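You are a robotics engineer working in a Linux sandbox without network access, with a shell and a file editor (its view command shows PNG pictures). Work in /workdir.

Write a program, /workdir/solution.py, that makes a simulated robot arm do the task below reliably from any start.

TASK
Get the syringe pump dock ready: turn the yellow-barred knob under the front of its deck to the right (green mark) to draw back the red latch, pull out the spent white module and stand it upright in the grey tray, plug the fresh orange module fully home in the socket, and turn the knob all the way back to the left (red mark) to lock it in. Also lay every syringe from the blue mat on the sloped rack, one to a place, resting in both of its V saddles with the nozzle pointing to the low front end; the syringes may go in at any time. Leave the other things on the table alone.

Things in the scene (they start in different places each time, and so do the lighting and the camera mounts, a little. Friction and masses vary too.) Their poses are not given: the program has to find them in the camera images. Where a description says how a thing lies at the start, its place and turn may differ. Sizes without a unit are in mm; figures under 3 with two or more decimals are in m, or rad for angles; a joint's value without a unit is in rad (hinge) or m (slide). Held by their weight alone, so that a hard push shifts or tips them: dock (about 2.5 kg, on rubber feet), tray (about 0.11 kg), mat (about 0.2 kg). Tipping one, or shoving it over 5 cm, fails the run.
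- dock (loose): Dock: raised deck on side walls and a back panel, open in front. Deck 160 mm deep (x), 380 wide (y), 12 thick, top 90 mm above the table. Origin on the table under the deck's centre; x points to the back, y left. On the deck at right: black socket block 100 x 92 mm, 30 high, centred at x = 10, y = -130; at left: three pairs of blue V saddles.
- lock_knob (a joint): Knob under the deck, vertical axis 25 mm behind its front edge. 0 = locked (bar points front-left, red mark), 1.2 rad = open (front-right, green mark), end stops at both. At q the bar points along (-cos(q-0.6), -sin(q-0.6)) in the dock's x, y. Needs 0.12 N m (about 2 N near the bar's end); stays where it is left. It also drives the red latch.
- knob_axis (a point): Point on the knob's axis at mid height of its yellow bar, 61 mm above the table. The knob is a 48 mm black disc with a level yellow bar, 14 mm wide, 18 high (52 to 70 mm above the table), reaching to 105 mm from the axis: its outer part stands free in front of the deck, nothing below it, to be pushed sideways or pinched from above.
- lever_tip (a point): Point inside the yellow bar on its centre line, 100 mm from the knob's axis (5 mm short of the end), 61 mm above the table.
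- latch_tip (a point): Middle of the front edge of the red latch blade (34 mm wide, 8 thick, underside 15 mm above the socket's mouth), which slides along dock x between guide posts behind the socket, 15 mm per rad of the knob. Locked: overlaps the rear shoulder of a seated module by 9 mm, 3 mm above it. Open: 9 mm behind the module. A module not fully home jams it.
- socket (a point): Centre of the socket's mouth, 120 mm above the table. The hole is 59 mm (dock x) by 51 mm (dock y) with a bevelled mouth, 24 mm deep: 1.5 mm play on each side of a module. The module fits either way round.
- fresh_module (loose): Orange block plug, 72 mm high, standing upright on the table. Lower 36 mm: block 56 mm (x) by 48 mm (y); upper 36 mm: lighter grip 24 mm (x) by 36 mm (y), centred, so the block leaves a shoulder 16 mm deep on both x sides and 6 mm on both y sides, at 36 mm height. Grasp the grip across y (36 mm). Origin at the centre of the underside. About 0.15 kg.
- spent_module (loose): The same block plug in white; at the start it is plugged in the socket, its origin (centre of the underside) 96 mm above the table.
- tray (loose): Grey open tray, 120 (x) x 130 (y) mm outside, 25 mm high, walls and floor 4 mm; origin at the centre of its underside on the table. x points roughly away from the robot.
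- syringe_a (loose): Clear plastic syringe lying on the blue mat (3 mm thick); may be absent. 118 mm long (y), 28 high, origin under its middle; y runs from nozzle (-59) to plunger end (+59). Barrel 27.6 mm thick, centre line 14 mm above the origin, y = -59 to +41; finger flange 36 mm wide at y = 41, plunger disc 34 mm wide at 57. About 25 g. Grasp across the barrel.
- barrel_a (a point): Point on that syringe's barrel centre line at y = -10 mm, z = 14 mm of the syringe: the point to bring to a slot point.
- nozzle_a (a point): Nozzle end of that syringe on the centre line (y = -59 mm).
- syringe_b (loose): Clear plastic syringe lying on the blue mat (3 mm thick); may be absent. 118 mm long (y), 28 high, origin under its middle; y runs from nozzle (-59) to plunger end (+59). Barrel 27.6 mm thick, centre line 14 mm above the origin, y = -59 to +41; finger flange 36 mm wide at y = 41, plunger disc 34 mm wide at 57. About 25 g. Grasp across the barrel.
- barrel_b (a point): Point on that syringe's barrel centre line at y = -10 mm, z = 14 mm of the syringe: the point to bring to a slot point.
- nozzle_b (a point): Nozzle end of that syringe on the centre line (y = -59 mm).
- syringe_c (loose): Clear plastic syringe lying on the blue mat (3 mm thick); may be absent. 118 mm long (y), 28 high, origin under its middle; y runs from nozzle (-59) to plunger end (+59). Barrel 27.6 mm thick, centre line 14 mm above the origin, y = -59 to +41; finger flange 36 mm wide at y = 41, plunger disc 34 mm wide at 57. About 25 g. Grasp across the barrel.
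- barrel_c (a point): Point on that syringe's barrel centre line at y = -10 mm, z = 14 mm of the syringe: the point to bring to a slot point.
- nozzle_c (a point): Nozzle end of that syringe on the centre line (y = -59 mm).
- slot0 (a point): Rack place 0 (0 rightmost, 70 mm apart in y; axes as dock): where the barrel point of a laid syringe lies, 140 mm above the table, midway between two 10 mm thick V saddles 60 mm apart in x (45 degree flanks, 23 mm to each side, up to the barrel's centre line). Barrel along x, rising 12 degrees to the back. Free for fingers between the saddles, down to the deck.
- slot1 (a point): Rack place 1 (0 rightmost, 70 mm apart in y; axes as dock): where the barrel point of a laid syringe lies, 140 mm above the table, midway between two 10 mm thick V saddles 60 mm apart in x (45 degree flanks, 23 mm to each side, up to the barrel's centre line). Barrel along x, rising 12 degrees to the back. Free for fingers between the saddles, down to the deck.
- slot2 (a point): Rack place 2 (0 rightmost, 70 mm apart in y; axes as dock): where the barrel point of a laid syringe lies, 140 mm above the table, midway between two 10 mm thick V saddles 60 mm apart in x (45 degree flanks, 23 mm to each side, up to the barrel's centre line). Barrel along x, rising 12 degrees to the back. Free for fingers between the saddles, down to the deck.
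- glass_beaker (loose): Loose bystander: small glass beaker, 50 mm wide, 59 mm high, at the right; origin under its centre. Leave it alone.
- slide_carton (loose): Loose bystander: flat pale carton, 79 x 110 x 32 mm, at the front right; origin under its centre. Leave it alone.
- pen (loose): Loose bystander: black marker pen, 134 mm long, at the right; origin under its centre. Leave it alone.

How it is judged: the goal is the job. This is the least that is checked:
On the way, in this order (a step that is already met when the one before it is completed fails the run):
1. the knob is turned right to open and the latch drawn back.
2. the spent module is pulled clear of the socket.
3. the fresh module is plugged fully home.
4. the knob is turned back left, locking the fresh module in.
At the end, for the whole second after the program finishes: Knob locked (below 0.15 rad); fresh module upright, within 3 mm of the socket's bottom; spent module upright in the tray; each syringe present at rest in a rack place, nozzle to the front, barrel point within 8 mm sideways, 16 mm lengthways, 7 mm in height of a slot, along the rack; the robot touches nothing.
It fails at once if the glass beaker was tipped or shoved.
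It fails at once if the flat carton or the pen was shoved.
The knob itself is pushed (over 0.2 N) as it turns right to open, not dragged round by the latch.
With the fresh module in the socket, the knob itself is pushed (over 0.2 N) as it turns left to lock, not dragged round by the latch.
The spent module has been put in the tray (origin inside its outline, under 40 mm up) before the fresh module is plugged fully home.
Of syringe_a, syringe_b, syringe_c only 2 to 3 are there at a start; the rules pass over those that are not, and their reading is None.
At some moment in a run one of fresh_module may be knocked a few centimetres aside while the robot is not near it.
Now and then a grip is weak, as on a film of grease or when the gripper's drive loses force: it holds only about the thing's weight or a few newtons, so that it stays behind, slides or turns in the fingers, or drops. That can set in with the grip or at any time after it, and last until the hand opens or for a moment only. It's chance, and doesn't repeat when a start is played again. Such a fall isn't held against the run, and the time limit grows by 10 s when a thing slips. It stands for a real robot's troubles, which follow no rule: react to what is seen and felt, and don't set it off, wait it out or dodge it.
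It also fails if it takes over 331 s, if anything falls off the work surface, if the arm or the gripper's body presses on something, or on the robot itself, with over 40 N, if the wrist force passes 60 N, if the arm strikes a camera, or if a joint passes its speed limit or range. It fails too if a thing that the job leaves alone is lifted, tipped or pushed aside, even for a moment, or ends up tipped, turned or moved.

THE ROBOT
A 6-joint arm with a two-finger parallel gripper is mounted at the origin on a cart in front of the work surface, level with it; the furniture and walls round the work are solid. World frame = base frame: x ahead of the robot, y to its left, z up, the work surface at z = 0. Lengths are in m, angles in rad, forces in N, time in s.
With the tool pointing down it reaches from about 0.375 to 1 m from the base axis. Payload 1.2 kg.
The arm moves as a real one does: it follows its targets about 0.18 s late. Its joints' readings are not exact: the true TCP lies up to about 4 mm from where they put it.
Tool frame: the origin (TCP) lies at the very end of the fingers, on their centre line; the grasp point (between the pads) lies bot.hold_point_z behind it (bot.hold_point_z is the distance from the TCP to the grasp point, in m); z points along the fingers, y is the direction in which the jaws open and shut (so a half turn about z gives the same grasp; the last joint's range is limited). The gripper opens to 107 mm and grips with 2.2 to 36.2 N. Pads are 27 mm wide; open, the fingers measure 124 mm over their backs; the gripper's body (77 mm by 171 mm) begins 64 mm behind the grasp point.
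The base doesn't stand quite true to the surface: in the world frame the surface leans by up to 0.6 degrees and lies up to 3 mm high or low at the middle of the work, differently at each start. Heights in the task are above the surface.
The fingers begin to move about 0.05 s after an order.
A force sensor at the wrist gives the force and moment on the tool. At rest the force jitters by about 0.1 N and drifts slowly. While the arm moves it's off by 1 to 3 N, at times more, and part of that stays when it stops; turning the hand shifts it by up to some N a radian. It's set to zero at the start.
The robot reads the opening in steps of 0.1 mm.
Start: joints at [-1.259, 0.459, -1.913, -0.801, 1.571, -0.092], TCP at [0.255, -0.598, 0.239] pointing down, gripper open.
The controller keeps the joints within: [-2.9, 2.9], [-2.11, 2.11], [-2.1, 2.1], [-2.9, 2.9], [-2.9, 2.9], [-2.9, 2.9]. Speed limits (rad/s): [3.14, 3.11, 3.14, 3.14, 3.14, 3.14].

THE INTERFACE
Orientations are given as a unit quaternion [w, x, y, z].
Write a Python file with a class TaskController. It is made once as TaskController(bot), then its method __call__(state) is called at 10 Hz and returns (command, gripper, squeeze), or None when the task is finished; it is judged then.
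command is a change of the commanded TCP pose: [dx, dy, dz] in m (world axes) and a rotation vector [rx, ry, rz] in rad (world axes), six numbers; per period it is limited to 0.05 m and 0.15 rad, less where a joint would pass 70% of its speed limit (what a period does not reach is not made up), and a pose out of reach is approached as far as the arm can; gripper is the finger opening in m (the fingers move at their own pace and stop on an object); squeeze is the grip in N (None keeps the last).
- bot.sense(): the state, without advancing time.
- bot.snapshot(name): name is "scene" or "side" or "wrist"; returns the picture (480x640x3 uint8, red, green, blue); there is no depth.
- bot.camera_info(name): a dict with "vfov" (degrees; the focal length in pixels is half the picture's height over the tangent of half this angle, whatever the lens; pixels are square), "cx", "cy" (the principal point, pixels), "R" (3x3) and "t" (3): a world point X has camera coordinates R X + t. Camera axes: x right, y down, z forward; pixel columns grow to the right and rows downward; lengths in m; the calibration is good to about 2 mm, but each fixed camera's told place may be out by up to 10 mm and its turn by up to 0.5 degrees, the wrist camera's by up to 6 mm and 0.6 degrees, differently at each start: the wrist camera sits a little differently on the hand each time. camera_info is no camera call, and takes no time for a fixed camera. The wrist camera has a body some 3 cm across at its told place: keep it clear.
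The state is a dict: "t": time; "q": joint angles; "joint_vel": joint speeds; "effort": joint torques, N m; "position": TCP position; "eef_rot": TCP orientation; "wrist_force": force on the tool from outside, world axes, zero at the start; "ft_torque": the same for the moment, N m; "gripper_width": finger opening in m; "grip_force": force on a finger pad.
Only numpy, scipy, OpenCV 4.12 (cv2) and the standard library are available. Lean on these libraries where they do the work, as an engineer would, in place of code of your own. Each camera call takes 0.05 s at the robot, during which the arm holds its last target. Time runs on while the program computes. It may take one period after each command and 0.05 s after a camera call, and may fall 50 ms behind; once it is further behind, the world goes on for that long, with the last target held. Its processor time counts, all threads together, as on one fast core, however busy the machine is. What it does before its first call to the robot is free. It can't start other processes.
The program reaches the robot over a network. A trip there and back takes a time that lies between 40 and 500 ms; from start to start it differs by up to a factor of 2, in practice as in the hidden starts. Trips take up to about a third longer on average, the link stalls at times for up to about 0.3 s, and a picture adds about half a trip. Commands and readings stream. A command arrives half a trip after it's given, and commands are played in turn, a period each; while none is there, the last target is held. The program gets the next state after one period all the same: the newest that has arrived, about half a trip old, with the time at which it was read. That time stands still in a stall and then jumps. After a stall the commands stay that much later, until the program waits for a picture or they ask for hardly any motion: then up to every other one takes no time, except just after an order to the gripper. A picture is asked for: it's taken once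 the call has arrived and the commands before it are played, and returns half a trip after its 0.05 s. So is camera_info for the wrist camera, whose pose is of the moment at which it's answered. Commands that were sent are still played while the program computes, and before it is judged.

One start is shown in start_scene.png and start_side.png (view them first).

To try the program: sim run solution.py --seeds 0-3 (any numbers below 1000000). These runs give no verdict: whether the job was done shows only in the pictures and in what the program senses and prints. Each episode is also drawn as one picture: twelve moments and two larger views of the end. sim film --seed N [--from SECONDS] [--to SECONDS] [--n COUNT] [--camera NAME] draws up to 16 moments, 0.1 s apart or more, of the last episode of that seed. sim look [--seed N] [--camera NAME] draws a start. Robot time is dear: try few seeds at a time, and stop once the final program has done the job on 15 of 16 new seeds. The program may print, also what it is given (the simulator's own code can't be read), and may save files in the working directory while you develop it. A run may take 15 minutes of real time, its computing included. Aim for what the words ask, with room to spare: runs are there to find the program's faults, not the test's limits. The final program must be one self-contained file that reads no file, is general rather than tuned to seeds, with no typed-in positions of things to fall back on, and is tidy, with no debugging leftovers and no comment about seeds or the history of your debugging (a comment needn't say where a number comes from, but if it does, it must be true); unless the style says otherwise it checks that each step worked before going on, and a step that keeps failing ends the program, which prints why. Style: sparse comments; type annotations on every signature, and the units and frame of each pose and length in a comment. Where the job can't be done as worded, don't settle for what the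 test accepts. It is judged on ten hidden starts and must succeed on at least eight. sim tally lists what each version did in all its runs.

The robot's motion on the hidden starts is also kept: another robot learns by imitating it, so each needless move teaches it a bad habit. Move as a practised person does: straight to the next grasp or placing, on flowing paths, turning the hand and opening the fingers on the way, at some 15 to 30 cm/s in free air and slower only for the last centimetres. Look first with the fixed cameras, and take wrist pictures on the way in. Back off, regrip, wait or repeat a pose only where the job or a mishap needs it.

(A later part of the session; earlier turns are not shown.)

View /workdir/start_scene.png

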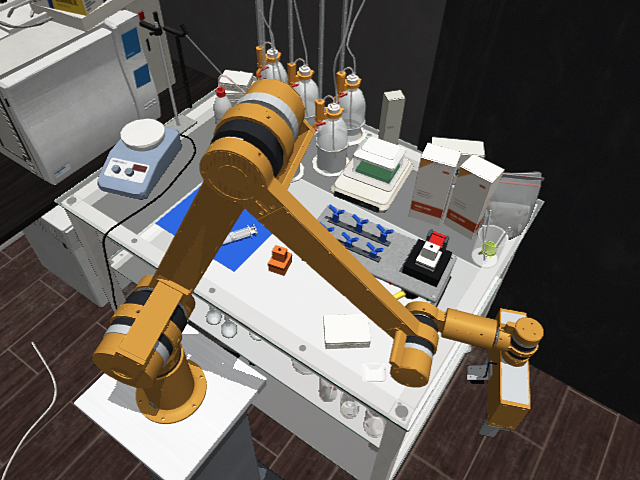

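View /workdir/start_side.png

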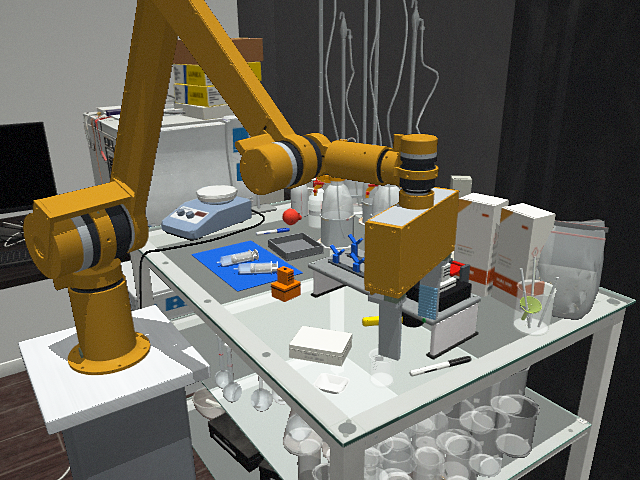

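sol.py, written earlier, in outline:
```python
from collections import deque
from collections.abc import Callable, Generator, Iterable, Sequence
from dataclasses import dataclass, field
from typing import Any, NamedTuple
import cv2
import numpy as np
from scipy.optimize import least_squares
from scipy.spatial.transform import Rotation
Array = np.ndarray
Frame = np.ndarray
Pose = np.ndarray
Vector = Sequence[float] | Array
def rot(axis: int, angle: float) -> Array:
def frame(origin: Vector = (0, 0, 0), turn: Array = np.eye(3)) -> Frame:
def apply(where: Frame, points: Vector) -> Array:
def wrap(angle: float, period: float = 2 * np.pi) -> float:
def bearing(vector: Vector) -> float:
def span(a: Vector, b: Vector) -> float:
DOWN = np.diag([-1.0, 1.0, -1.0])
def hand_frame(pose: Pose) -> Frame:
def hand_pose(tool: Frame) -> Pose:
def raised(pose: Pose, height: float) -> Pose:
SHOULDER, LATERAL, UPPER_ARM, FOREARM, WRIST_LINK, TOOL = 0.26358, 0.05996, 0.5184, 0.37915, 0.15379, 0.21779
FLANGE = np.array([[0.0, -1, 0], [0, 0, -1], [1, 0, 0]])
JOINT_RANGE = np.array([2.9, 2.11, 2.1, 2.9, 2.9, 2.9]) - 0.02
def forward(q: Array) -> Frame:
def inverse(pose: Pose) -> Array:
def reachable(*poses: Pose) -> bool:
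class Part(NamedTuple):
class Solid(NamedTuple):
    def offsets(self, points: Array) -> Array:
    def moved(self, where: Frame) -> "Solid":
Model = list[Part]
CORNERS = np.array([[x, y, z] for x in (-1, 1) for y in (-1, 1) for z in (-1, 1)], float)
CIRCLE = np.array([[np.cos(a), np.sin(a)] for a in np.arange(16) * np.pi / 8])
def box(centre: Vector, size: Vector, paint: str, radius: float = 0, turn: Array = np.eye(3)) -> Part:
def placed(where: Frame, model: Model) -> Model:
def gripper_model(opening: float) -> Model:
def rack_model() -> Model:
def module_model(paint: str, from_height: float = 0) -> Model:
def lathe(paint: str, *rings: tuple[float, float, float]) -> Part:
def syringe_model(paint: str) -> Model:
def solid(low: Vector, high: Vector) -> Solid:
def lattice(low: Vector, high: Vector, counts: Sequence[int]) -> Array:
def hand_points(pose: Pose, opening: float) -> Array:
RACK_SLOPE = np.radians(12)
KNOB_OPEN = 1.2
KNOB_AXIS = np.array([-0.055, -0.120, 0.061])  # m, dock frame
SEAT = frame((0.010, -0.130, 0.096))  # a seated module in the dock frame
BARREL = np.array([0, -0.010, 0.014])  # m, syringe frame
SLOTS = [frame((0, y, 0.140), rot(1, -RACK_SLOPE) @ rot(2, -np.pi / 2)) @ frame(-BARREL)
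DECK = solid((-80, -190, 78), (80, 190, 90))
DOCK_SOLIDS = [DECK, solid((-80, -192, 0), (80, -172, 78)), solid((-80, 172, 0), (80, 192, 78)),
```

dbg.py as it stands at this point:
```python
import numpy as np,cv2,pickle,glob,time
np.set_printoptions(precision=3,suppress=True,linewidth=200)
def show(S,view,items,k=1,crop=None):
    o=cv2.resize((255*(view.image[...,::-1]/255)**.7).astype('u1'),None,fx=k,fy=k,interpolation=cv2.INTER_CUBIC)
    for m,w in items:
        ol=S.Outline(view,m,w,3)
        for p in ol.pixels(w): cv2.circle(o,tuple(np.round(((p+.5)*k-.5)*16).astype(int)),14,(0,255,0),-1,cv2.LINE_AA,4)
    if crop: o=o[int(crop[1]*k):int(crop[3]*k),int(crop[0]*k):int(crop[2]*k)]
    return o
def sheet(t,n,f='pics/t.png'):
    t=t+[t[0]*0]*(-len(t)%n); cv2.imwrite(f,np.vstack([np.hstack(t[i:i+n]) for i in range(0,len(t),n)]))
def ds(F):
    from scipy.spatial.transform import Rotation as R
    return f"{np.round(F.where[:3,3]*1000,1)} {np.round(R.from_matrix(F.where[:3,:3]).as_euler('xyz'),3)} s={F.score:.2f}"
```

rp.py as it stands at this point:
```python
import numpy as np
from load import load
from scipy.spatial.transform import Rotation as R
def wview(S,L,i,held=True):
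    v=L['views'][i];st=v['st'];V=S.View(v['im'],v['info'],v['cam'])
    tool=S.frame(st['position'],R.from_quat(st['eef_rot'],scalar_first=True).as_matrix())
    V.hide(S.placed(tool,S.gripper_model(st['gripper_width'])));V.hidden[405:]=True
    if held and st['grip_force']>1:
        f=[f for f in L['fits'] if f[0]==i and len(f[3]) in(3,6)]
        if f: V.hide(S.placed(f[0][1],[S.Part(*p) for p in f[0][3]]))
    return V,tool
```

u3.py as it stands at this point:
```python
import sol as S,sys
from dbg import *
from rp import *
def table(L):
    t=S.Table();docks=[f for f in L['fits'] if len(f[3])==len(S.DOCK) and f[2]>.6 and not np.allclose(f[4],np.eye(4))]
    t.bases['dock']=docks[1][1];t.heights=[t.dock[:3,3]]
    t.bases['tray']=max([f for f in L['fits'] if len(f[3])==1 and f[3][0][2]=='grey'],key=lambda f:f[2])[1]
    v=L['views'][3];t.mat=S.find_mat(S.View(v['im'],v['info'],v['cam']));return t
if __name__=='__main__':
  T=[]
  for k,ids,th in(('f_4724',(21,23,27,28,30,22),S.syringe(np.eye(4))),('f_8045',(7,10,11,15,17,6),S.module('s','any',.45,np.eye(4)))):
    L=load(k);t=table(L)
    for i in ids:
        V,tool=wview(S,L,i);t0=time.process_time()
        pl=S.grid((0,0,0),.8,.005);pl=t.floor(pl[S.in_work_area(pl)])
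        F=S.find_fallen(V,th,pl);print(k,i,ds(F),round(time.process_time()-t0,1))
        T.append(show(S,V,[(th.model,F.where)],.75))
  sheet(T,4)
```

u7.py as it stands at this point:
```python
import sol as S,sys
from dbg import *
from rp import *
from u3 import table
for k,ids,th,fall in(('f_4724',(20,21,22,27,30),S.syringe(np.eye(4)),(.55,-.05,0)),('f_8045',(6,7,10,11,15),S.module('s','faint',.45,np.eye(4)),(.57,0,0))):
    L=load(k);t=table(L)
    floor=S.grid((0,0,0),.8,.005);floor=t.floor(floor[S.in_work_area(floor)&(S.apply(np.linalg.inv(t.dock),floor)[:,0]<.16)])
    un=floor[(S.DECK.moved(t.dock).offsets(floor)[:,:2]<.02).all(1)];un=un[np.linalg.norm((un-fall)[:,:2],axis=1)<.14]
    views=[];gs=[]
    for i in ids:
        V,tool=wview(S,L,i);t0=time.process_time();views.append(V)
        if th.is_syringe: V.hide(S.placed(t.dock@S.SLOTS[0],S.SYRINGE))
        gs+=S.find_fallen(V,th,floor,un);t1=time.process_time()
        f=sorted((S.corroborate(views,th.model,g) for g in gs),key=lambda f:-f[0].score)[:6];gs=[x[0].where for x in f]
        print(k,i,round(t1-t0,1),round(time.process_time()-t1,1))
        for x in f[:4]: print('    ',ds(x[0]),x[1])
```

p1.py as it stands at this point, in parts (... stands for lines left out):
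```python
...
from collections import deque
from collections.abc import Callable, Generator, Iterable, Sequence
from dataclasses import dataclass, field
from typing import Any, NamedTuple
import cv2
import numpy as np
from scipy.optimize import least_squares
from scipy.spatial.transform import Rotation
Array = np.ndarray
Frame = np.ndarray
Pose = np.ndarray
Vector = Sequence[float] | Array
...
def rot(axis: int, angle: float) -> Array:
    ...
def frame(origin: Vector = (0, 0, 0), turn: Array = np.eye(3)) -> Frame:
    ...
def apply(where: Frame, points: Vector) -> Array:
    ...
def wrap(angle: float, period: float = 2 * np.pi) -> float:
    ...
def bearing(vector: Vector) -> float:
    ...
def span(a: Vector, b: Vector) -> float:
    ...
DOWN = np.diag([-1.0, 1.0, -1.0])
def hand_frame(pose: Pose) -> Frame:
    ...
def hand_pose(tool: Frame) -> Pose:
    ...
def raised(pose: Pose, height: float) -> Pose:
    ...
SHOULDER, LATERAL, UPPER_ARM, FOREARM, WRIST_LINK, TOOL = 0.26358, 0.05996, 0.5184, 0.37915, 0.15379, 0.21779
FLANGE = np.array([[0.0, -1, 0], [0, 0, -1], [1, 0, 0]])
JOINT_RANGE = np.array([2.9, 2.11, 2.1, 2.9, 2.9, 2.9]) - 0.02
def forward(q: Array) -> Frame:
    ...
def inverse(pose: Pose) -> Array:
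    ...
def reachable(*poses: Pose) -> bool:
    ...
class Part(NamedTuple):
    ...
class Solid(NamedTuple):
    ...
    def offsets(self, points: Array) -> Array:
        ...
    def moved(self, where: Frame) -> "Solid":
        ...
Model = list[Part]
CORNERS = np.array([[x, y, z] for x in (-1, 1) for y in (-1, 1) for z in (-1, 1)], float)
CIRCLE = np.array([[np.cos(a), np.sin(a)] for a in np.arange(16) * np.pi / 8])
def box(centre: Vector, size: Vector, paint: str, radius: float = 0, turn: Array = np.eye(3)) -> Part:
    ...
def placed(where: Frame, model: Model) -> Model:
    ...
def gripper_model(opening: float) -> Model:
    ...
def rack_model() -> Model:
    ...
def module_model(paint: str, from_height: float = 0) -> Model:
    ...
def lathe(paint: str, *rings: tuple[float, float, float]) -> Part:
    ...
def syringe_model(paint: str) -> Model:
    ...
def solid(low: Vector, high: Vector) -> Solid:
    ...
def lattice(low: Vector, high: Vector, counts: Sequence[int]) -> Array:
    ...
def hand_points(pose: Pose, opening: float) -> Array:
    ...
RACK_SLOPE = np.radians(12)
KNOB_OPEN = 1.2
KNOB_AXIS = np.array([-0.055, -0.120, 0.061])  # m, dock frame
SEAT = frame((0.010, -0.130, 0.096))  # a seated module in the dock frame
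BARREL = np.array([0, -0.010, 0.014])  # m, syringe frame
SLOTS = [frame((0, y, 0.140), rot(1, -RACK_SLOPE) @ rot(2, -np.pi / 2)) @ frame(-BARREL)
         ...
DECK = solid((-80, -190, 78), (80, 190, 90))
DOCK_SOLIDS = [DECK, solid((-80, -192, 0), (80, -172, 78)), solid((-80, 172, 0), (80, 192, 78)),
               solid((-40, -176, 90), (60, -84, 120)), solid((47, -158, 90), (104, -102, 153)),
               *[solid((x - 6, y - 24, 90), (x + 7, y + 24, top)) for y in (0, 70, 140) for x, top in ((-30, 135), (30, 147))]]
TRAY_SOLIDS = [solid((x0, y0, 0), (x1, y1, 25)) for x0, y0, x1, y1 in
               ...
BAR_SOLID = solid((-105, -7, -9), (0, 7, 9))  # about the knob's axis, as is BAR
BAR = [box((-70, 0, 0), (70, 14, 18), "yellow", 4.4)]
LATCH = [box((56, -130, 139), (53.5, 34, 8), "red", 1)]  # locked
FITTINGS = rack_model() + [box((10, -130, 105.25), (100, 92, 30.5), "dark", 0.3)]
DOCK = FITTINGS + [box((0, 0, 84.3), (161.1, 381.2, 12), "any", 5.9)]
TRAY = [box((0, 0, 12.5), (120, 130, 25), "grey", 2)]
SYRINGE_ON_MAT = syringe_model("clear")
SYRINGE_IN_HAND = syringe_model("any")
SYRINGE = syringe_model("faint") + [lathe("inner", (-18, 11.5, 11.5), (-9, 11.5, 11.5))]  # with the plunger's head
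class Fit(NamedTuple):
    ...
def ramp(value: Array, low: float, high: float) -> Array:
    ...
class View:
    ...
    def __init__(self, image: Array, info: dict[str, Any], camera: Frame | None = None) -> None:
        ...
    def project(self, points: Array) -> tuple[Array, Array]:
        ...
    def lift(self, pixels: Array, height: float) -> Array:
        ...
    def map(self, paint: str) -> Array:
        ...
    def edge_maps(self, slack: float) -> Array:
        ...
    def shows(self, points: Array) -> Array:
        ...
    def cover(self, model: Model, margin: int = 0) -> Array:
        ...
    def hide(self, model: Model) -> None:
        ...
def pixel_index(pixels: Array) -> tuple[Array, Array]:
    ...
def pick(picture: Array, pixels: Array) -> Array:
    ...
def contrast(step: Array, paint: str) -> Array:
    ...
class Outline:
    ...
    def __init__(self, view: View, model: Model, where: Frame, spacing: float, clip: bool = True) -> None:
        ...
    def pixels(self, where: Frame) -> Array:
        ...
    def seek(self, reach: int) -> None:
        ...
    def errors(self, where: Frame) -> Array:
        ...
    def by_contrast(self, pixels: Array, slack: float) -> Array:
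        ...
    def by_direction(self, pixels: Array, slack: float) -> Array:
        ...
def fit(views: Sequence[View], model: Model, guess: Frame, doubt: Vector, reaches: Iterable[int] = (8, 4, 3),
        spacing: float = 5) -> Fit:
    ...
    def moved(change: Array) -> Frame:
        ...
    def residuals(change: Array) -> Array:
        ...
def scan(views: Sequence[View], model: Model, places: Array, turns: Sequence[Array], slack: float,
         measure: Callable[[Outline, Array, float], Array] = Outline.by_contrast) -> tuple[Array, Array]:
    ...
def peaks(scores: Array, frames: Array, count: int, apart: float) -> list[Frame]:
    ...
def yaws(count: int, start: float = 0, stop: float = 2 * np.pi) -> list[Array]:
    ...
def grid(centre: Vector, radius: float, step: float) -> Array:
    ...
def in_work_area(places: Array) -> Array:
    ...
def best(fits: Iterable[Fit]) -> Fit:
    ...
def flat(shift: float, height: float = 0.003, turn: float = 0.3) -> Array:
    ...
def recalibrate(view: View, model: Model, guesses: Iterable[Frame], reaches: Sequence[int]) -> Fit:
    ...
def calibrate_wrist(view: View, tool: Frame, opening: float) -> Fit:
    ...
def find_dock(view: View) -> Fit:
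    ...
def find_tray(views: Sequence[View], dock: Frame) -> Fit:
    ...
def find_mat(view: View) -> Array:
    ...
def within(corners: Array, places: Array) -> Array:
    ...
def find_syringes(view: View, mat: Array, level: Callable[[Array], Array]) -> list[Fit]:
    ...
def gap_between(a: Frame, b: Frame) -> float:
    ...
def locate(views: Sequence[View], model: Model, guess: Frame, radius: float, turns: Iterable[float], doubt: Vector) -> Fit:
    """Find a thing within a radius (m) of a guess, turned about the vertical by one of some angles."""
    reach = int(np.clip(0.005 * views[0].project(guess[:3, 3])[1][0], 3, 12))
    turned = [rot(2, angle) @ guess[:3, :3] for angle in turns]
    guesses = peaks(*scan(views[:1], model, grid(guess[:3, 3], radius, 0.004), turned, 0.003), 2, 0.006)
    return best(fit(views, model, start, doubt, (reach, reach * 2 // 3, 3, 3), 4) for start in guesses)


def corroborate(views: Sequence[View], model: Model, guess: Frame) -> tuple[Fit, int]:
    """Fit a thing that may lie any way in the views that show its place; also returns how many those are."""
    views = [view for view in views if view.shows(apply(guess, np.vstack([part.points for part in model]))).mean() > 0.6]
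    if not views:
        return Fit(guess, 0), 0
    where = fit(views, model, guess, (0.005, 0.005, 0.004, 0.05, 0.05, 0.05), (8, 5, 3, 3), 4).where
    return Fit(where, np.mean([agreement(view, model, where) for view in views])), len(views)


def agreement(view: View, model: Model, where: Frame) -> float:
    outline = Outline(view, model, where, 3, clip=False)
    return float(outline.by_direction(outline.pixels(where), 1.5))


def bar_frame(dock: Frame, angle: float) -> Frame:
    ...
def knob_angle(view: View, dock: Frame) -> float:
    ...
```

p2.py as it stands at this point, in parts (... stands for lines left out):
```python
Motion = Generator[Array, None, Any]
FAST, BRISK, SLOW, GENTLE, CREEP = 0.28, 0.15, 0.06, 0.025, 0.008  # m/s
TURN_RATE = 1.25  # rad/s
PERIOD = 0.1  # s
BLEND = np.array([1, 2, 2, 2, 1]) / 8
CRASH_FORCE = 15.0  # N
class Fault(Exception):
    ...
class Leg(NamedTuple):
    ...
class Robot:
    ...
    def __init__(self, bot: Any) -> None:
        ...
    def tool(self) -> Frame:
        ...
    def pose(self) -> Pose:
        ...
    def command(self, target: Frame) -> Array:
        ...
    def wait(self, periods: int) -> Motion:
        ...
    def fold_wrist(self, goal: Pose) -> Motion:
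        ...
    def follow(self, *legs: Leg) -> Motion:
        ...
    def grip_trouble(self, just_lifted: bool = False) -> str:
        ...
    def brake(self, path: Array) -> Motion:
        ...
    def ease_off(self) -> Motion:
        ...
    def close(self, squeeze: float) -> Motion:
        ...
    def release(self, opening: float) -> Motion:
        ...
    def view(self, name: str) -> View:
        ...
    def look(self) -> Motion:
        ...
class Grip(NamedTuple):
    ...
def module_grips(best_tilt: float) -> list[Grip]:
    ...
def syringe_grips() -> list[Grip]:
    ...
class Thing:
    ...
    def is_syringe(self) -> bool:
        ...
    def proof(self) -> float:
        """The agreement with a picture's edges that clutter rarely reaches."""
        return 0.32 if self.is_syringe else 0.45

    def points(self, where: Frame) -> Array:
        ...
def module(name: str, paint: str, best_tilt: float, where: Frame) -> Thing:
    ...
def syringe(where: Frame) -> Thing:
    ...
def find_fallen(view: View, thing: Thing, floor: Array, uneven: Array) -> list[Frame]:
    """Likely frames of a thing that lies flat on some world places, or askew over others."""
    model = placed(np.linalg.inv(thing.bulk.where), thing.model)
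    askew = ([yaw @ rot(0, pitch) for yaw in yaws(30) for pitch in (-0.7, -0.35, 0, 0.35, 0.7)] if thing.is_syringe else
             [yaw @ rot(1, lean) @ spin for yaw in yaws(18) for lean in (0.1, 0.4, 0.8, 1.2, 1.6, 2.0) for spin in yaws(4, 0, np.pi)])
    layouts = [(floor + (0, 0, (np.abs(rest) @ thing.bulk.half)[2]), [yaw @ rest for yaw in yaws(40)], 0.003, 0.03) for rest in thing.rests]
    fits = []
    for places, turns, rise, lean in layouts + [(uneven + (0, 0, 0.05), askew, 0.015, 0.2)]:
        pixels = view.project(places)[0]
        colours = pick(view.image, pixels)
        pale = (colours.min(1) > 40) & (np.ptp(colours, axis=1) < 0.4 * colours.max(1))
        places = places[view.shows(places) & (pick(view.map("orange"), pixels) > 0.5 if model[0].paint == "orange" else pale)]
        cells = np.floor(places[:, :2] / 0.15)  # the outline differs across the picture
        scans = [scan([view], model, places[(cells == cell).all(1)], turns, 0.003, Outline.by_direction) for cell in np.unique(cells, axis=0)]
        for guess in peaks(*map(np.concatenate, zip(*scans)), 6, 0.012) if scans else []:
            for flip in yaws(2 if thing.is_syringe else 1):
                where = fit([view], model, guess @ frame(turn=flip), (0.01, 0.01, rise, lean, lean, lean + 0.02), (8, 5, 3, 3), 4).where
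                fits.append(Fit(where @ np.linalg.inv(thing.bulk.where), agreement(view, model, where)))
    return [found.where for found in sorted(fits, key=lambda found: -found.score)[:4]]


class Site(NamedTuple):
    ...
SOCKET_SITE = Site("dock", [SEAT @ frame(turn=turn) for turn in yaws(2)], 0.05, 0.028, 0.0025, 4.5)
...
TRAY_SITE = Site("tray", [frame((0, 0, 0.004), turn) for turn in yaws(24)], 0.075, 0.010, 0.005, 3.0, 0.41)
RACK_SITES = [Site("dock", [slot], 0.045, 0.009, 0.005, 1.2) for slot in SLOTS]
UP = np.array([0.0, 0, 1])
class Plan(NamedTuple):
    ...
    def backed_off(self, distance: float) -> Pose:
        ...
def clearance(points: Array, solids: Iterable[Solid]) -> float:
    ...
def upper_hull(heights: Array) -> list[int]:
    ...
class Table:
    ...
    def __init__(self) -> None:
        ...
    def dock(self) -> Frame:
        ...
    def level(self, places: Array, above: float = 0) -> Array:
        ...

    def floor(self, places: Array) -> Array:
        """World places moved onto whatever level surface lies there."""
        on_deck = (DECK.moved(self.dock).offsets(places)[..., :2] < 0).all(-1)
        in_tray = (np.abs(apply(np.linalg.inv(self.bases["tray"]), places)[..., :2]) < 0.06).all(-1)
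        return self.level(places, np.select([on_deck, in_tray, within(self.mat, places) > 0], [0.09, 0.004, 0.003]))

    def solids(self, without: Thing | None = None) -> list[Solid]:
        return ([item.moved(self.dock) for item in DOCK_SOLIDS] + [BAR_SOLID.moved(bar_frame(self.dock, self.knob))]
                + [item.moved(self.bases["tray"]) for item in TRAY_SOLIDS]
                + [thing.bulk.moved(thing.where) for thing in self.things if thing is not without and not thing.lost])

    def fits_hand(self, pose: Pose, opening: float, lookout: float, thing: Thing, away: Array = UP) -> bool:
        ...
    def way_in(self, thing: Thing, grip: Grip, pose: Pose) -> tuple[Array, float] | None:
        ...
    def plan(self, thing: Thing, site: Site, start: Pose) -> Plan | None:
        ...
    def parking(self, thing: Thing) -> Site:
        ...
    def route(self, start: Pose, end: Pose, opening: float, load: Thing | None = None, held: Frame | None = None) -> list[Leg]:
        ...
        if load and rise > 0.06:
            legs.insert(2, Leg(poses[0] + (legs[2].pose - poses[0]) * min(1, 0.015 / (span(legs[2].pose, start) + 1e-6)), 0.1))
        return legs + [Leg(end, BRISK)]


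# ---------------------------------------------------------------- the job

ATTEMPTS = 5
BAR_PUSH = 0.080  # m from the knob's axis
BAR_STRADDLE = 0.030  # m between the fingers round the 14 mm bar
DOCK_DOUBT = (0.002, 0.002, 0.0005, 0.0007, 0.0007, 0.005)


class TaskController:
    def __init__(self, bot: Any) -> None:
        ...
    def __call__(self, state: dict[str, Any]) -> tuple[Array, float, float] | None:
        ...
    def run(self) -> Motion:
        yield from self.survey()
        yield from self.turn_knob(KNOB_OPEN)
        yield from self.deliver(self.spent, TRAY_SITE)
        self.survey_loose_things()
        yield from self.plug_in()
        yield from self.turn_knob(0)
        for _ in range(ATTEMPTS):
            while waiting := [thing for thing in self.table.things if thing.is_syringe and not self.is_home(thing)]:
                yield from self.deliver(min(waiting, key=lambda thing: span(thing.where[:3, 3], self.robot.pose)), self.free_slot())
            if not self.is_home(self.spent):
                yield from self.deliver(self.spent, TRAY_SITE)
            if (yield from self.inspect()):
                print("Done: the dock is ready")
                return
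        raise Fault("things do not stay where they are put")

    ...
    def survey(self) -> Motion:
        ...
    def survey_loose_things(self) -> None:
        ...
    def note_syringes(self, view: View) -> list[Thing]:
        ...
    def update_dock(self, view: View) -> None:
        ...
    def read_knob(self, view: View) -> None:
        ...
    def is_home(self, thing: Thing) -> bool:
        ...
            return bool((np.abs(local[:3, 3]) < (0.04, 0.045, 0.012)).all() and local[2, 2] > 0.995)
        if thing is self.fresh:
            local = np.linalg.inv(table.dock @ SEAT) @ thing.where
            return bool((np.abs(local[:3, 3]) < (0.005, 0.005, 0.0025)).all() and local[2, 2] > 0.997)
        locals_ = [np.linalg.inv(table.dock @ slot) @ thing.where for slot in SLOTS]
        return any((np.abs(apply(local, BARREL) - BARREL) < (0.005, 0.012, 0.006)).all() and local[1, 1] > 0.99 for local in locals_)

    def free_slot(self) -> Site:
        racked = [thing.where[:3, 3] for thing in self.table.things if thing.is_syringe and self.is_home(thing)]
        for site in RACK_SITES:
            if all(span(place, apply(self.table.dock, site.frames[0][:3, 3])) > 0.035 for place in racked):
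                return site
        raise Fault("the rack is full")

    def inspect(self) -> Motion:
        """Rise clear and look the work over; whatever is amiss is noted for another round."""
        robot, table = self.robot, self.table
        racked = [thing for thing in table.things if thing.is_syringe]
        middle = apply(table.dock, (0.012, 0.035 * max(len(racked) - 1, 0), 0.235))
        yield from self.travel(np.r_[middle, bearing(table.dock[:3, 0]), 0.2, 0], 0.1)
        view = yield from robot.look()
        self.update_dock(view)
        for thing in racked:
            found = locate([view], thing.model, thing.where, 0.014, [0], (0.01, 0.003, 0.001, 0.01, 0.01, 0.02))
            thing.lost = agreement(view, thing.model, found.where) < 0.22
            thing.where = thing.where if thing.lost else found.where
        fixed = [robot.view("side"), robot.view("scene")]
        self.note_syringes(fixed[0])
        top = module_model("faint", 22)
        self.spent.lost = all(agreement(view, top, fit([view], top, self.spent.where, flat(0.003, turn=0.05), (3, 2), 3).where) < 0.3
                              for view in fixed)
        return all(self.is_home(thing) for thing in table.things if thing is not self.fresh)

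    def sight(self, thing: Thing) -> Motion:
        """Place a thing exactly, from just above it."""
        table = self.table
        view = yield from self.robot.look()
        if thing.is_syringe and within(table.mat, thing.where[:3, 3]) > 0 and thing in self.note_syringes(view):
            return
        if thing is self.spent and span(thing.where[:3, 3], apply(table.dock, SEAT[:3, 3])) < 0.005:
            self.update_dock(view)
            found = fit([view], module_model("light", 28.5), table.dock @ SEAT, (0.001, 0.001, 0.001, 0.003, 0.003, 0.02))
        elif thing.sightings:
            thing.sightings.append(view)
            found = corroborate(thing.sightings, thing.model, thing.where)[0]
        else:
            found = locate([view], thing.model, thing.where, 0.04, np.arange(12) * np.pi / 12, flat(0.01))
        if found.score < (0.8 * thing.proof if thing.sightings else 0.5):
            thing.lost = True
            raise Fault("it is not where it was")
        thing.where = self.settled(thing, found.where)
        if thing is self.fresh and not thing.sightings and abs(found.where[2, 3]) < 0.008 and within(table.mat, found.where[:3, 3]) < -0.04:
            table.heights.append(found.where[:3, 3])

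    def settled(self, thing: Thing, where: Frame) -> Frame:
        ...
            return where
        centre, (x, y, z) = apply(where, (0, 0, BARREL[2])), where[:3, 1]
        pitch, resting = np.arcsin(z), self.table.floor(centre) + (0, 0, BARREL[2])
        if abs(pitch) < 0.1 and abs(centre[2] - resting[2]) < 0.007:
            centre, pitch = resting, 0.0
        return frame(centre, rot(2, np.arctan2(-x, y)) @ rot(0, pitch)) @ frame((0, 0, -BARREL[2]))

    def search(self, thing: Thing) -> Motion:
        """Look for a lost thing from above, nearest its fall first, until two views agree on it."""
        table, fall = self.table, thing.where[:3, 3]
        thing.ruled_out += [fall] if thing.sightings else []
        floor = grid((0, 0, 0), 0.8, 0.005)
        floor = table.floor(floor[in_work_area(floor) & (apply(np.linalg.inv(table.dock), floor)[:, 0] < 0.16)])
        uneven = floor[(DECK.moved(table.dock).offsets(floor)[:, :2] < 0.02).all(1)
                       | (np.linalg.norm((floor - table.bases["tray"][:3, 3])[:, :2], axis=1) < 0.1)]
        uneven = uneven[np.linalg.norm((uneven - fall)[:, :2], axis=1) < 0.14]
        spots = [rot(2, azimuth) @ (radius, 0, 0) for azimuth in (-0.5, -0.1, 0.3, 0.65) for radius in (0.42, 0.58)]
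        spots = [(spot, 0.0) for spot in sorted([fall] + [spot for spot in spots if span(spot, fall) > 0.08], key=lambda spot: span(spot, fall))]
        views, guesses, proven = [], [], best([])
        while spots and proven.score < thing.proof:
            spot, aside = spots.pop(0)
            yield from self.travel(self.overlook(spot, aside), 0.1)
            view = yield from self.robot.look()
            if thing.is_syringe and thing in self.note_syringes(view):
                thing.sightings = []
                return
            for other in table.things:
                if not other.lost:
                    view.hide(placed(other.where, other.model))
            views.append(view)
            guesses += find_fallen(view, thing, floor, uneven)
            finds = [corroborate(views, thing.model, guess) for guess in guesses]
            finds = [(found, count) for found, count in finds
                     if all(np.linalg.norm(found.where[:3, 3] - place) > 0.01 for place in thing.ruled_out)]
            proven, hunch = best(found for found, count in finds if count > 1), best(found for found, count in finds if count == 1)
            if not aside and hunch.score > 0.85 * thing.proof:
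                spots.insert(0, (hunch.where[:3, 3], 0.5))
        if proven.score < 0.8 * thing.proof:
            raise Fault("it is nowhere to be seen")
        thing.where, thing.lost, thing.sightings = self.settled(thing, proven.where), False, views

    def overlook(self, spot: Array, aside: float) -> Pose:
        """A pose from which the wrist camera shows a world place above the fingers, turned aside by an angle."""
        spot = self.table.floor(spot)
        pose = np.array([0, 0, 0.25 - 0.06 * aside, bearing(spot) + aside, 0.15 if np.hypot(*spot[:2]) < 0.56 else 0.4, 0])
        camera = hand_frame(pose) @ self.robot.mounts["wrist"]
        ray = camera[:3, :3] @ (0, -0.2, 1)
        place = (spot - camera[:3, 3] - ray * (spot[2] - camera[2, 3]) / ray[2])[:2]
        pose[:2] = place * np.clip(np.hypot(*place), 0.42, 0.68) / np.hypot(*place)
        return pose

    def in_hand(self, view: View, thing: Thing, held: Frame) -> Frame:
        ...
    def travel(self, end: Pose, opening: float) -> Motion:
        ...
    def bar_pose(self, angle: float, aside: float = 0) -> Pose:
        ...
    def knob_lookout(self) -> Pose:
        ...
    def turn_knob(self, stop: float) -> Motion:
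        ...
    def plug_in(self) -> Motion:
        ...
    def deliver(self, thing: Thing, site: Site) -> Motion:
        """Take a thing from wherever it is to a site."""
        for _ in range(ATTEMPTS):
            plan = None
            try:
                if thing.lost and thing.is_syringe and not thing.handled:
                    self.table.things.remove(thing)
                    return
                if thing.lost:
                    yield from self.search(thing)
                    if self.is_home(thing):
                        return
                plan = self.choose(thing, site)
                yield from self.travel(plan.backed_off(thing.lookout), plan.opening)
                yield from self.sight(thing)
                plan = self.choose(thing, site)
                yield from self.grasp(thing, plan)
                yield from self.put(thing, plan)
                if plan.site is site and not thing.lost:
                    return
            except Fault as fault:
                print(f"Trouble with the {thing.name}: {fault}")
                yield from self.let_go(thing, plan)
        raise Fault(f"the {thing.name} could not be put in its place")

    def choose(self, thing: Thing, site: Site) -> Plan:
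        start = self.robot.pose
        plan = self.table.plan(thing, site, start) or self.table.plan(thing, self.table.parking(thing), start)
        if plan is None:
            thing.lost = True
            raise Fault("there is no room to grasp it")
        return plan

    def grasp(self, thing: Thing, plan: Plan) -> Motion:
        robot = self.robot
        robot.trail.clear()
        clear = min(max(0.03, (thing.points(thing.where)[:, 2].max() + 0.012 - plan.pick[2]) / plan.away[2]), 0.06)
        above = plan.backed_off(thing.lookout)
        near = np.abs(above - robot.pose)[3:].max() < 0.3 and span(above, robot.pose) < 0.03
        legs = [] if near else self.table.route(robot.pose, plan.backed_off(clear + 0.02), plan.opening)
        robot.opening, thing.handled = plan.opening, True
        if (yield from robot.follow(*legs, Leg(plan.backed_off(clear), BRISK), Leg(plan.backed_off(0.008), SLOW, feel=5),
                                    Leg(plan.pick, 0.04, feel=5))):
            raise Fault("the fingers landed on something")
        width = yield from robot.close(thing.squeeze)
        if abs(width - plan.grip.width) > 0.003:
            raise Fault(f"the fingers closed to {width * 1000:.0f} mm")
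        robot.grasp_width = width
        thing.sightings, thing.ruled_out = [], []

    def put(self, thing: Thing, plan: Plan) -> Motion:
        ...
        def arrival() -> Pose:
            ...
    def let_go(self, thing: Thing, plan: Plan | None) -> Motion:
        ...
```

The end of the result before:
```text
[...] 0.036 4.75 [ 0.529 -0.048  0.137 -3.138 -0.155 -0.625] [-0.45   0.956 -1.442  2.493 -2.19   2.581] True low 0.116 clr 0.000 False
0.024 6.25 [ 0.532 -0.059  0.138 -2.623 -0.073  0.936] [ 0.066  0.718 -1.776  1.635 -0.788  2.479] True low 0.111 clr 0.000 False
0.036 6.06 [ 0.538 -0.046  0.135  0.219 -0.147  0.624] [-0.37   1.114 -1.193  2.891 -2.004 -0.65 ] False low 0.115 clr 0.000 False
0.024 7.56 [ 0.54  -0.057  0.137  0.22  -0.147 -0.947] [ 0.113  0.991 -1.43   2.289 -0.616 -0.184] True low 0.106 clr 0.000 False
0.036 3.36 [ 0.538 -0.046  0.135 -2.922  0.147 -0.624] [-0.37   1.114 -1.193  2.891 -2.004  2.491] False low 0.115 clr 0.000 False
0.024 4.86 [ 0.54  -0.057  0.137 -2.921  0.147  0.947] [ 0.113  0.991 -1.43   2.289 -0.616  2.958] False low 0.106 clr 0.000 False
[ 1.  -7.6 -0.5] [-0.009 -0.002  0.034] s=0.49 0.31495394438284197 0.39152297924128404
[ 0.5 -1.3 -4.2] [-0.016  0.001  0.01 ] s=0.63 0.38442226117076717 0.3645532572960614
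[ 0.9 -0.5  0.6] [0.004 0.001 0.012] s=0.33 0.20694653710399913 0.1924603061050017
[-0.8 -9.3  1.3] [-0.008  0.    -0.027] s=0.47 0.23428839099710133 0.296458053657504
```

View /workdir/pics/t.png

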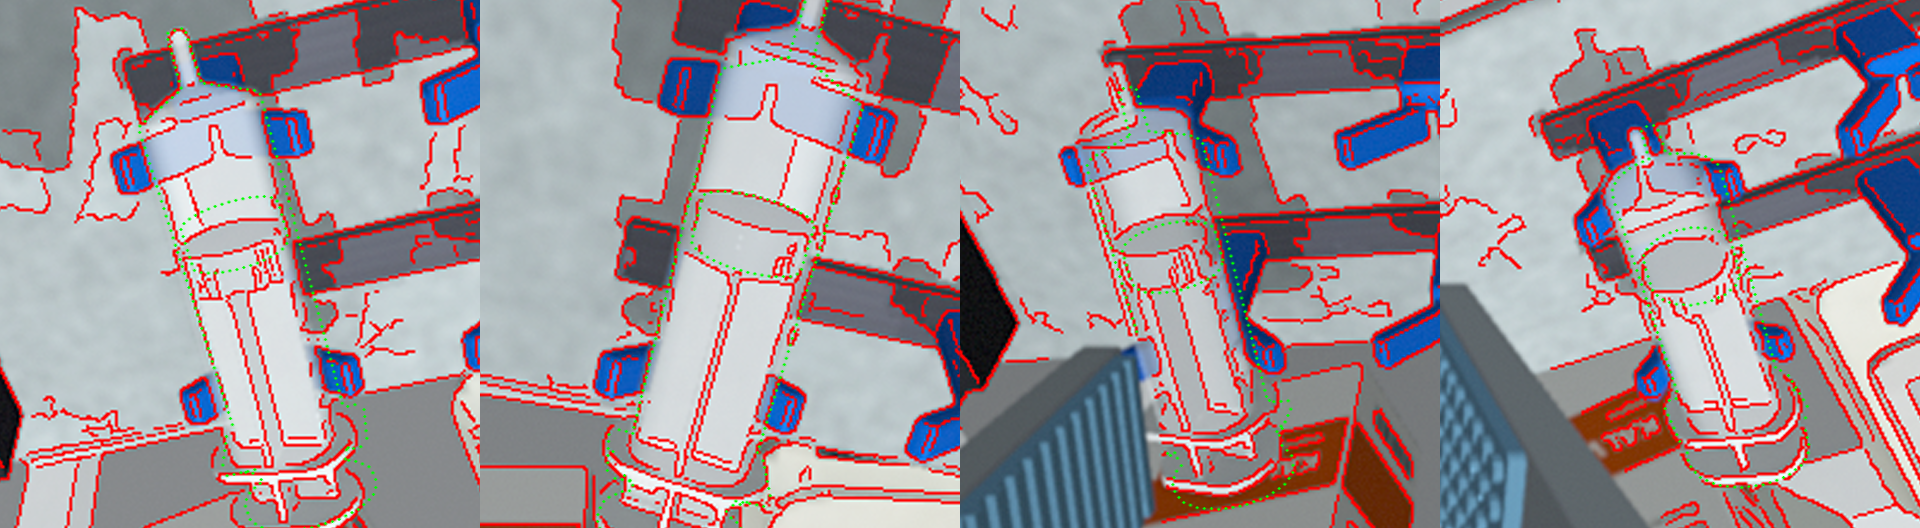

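```bash
cd /workdir && python3 - <<'E'
def sub(s,a,b):
    assert s.count(a)==1,(s.count(a),a)
    return s.replace(a,b)
s=open('p1.py').read()
a=s.index("def corroborate");b=s.index("def agreement")
s=s[:a]+s[b:]
open('p1.py','w').write(s)
s=open('p2.py').read()
s=sub(s,"for yaw in yaws(40)], 0.003, 0.03)","for yaw in yaws(40)], 0.0005, 0.005)")
s=sub(s,"(0.01, 0.01, rise, lean, lean, lean + 0.02)","(0.01, 0.01, rise, *(lean + 0.1 * np.abs(guess[2, :3])))")
s=sub(s,'''    def solids(self''','''    def corroborate(self, views: Sequence[View], thing: Thing, guess: Frame) -> tuple[Fit, int]:
        """Fit a fallen thing in the views that show its place; also returns how many those are."""
        corners = thing.points(guess)
        heights = np.sort(corners[:, 2] - self.floor(corners.mean(0))[2])
        views = [view for view in views if view.shows(corners).mean() > 0.6]
        if not views or (corners[:, 2] < self.level(corners, -0.008)[:, 2]).any():
            return Fit(guess, 0), 0
        rise, lean = (0.0005, 0.005) if np.abs(heights[:6]).max() < 0.003 else (0.005, 0.05)
        where = fit(views, thing.model, guess, (0.005, 0.005, rise, *(lean + 0.05 * np.abs(guess[2, :3]))), (8, 5, 3, 3), 4).where
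        return Fit(where, np.mean([agreement(view, thing.model, where) for view in views])), len(views)

    def solids(self''')
s=sub(s,"found = corroborate(thing.sightings, thing.model, thing.where)[0]","found = table.corroborate(thing.sightings, thing, thing.where)[0]")
a=s.index("    def search");b=s.index("    def overlook")
s=s[:a]+'''    def search(self, thing: Thing) -> Motion:
        """Look for a lost thing from above, nearest its fall first, until two views agree on it."""
        table, fall = self.table, thing.where[:3, 3]
        thing.ruled_out += [fall] if thing.sightings else []
        floor = grid(fall, 0.32, 0.005)
        floor = table.floor(floor[in_work_area(floor) & (floor[:, 0] > 0.3)])
        uneven = floor[(DECK.moved(table.dock).offsets(floor)[:, :2] < 0.02).all(1)
                       | (np.linalg.norm((floor - table.bases["tray"][:3, 3])[:, :2], axis=1) < 0.1)]
        uneven = uneven[np.linalg.norm((uneven - fall)[:, :2], axis=1) < 0.14]
        spots = [rot(2, azimuth) @ (radius, 0, 0) for azimuth in (-0.45, -0.1, 0.25, 0.6) for radius in (0.42, 0.56)]
        spots = [(fall, 0.0)] + sorted(((spot, 0.0) for spot in spots if 0.08 < span(spot, fall) < 0.3), key=lambda s: span(s[0], fall))
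        views, guesses, proven = [], [], best([])
        while spots and proven.score < thing.proof:
            spot, aside = spots.pop(0)
            yield from self.travel(self.overlook(spot, aside), 0.1)
            view = yield from self.robot.look()
            if thing.is_syringe and (thing in self.note_syringes(view) or self.note_racked(view, thing, self.free_slots(), 0.27)):
                thing.sightings = []
                return
            for other in table.things:
                if not other.lost:
                    view.hide(placed(other.where, other.model))
            views.append(view)
            guesses += [self.settled(thing, guess) for guess in find_fallen(view, thing, floor, uneven)]
            finds = [(Fit(found.where, found.score - 0.15 * span(found.where[:3, 3], fall)), count)
                     for found, count in (table.corroborate(views, thing, guess) for guess in guesses)
                     if all(span(found.where[:3, 3], place) > 0.01 for place in thing.ruled_out)]
            proven, hunch = best(found for found, count in finds if count > 1), best(found for found, count in finds if count == 1)
            if not aside and hunch.score > 0.8 * thing.proof:
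                spots.insert(0, (hunch.where[:3, 3], 0.5))
        if proven.score < 0.7 * thing.proof:
            raise Fault("it is nowhere to be seen")
        thing.where, thing.lost, thing.sightings = self.settled(thing, proven.where), False, views

'''+s[b:]
a=s.index("    def free_slot");b=s.index("    def inspect")
s=s[:a]+'''    def free_slots(self) -> list[Site]:
        racked = [thing.where[:3, 3] for thing in self.table.things if thing.is_syringe and self.is_home(thing)]
        return [site for site in RACK_SITES
                if all(span(place, apply(self.table.dock, site.frames[0][:3, 3])) > 0.035 for place in racked)]

    def note_racked(self, view: View, thing: Thing, sites: Iterable[Site], proof: float) -> bool:
        """Whether a view shows a syringe in one of some rack places; if so, the thing is noted there."""
        slots = [self.table.dock @ site.frames[0] for site in sites]
        wheres = [locate([view], thing.model, slot, 0.014, [0], (0.01, 0.003, 0.001, 0.01, 0.01, 0.02)).where
                  for slot in slots if view.shows(thing.points(slot)).mean() > 0.5]
        found = best(Fit(where, agreement(view, thing.model, where)) for where in wheres)
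        if found.score > proof:
            thing.where, thing.lost = found.where, False
        return found.score > proof

'''+s[b:]
s=sub(s,"self.free_slot())","self.free_slots()[0])")
s=sub(s,'''            found = locate([view], thing.model, thing.where, 0.014, [0], (0.01, 0.003, 0.001, 0.01, 0.01, 0.02))
            thing.lost = agreement(view, thing.model, found.where) < 0.22
            thing.where = thing.where if thing.lost else found.where
''','''            site = min(RACK_SITES, key=lambda site: span(thing.where[:3, 3], apply(table.dock, site.frames[0][:3, 3])))
            thing.lost = not self.note_racked(view, thing, [site], 0.2)
''')
a=s.index("                plan = self.choose(thing, site)\n                yield from self.travel");b=s.index("                yield from self.grasp(")
s=s[:a]+'''                plan = self.choose(thing, site)
                yield from (self.travel(plan.backed_off(thing.lookout), plan.opening) if plan else
                            self.travel(self.overlook(thing.where[:3, 3], 0.25), 0.08))
                yield from self.sight(thing)
                plan = self.choose(thing, site)
                if plan is None:
                    print(f"There is no room to grasp the {thing.name}")
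                    break
'''+s[b:]
a=s.index("    def choose");b=s.index("    def grasp")
s=s[:a]+'''    def choose(self, thing: Thing, site: Site) -> Plan | None:
        start = self.robot.pose
        return self.table.plan(thing, site, start) or self.table.plan(thing, self.table.parking(thing), start)

'''+s[b:]
s=sub(s,'''            raise Fault(f"the fingers closed''','''            thing.lost = bool(thing.sightings)
            raise Fault(f"the fingers closed''')
s=sub(s,"return 0.32 if self.is_syringe else 0.45","return 0.3 if self.is_syringe else 0.43")
s=sub(s,"(0.8 * thing.proof if thing.sightings","(0.75 * thing.proof if thing.sightings")
s=sub(s,"ATTEMPTS = 5","ATTEMPTS = 6")
open('p2.py','w').write(s)
E
cat p1.py p2.py > sol.py
cat > u7.py <<'E'
import sol as S,sys
from dbg import *
from rp import *
from u3 import table
sy=lambda:S.syringe(np.eye(4))
for k,ids,th,fall in(('f_4724',(20,21,22,27,30),sy(),(.55,-.05,0)),('g_4724',(21,22,25,27,28,29,30),sy(),(.5,.1,0)),('g_5005',(21,22,23,24,26,28,30,32,34),sy(),(.61,-.17,0)),('g_8045',(6,7,11,13,15),S.module('s','faint',.45,np.eye(4)),(.57,0,0))):
    L=load(k);t=table(L);fall=np.array(fall);C=S.TaskController.__new__(S.TaskController);C.table=t
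    floor=S.grid(fall,.32,.005);floor=t.floor(floor[S.in_work_area(floor)&(floor[:,0]>.3)])
    un=floor[(S.DECK.moved(t.dock).offsets(floor)[:,:2]<.02).all(1)];un=un[np.linalg.norm((un-fall)[:,:2],axis=1)<.14]
    views=[];gs=[]
    for i in ids:
        V,tool=wview(S,L,i);t0=time.process_time();views.append(V)
        if th.is_syringe:
            print('   racked',[p for p in(.15,.2,.27,.35) if C.note_racked(V,th,S.RACK_SITES[k!='g_5005':],p)])
            if k!='g_5005': V.hide(S.placed(t.dock@S.SLOTS[0],S.SYRINGE))
        gs+=[C.settled(th,g) for g in S.find_fallen(V,th,floor,un)];t1=time.process_time()
        f=[(S.Fit(x.where,x.score-.15*S.span(x.where[:3,3],fall)),c) for x,c in(t.corroborate(views,th,g) for g in gs)]
        print(k,i,round(t1-t0,1),round(time.process_time()-t1,1),'proven',ds(S.best(x for x,c in f if c>1)),'hunch',ds(S.best(x for x,c in f if c==1)))
E
python3 u7.py
```

```text
   racked [0.15]
f_4724 20 7.7 0.1 proven [0. 0. 0.] [0. 0. 0.] s=0.00 hunch [746.3  -0.9   1. ] [-0.    -0.    -3.003] s=0.36
   racked []
f_4724 21 7.9 0.3 proven [0. 0. 0.] [0. 0. 0.] s=0.00 hunch [746.3  -0.9   1. ] [-0.    -0.    -3.003] s=0.36
   racked []
f_4724 22 9.5 0.6 proven [592.1 -81.6 126.1] [0.057 0.023 3.048] s=0.25 hunch [746.3  -0.9   1. ] [-0.    -0.    -3.003] s=0.36
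   racked []
f_4724 27 8.1 1.0 proven [ 352.  -162.4    0.6] [-0.001 -0.001  2.492] s=0.26 hunch [746.3  -0.9   1. ] [-0.    -0.    -3.003] s=0.36
   racked []
f_4724 30 6.4 2.0 proven [ 353.9 -163.     0.3] [-0.002 -0.     2.521] s=0.29 hunch [746.3  -0.9   1. ] [-0.    -0.    -3.003] s=0.36
   racked [0.15, 0.2]
g_4724 21 7.5 0.2 proven [0. 0. 0.] [0. 0. 0.] s=0.00 hunch [516.8  86.1   0.8] [-0.    -0.    -1.589] s=0.38
   racked []
g_4724 22 7.3 0.5 proven [517.1  86.    0.7] [-0.    -0.001 -1.597] s=0.39 hunch [0. 0. 0.] [0. 0. 0.] s=0.00
   racked [0.15]
g_4724 25 7.6 1.0 proven [516.9  85.9   0.6] [ 0.001 -0.    -1.592] s=0.39 hunch [0. 0. 0.] [0. 0. 0.] s=0.00
   racked []
g_4724 27 6.0 1.7 proven [517.4  85.9   0.7] [ 0.001 -0.001 -1.598] s=0.38 hunch [0. 0. 0.] [0. 0. 0.] s=0.00
   racked []
g_4724 28 6.0 2.4 proven [517.2  86.    0.7] [ 0.001 -0.001 -1.599] s=0.37 hunch [0. 0. 0.] [0. 0. 0.] s=0.00
   racked []
g_4724 29 1.6 2.7 proven [517.2  86.    0.7] [ 0.001 -0.001 -1.599] s=0.37 hunch [405.7 398.9   3.8] [0.001 0.    3.116] s=0.18
   racked []
g_4724 30 2.1 3.2 proven [517.2  86.    0.7] [ 0.001 -0.001 -1.599] s=0.37 hunch [0. 0. 0.] [0. 0. 0.] s=0.00
   racked [0.15, 0.2, 0.27]
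g_5005 21 8.9 0.1 proven [0. 0. 0.] [0. 0. 0.] s=0.00 hunch [ 649.8 -176.3  100.5] [ 0.144  0.034 -1.635] s=0.34
   racked [0.15, 0.2, 0.27, 0.35]
g_5005 22 8.7 0.5 proven [ 614.4 -170.3  119.5] [ 0.08  -0.008 -1.657] s=0.24 hunch [0. 0. 0.] [0. 0. 0.] s=0.00
   racked [0.15, 0.2]
g_5005 23 7.7 1.0 proven [ 612.2 -170.6  123.3] [ 0.042  0.011 -1.646] s=0.24 hunch [0. 0. 0.] [0. 0. 0.] s=0.00
   racked [0.15, 0.2]
g_5005 24 6.9 1.9 proven [ 612.1 -170.7  123.6] [ 0.037  0.002 -1.648] s=0.25 hunch [0. 0. 0.] [0. 0. 0.] s=0.00
   racked []
g_5005 26 4.9 1.9 proven [ 612.1 -170.7  123.6] [ 0.037  0.002 -1.648] s=0.25 hunch [ 347.5 -174.2    0.6] [0.    0.    1.578] s=0.24
   racked []
g_5005 28 5.4 2.1 proven [ 612.1 -170.7  123.6] [ 0.037  0.002 -1.648] s=0.25 hunch [0. 0. 0.] [0. 0. 0.] s=0.00
   racked []
g_5005 30 2.8 2.6 proven [ 612.1 -170.7  123.6] [ 0.037  0.002 -1.648] s=0.25 hunch [0. 0. 0.] [0. 0. 0.] s=0.00
   racked []
g_5005 32 3.4 3.0 proven [ 612.1 -170.7  123.6] [ 0.037  0.002 -1.648] s=0.25 hunch [0. 0. 0.] [0. 0. 0.] s=0.00
   racked []
g_5005 34 1.7 3.6 proven [ 612.1 -170.7  123.6] [ 0.037  0.002 -1.648] s=0.25 hunch [0. 0. 0.] [0. 0. 0.] s=0.00
g_8045 6 11.0 0.1 proven [0. 0. 0.] [0. 0. 0.] s=0.00 hunch [593.4 -39.8 131.8] [ 1.361 -0.934 -1.185] s=0.72
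g_8045 7 11.1 0.3 proven [592.3 -38.8 133.2] [ 1.321 -0.932 -1.149] s=0.63 hunch [0. 0. 0.] [0. 0. 0.] s=0.00
g_8045 11 9.7 0.5 proven [592.4 -38.7 133.2] [ 1.331 -0.935 -1.156] s=0.50 hunch [483.9 -66.  117.5] [-1.333  1.54   0.025] s=0.29
g_8045 13 9.5 0.8 proven [592.4 -38.7 133.2] [ 1.331 -0.935 -1.156] s=0.50 hunch [483.9 -66.  117.5] [-1.333  1.54   0.025] s=0.29
g_8045 15 8.9 1.1 proven [592.4 -38.7 133.2] [ 1.331 -0.935 -1.156] s=0.50 hunch [299.8 113.4  22.5] [ 1.571 -0.     1.57 ] s=0.33
```

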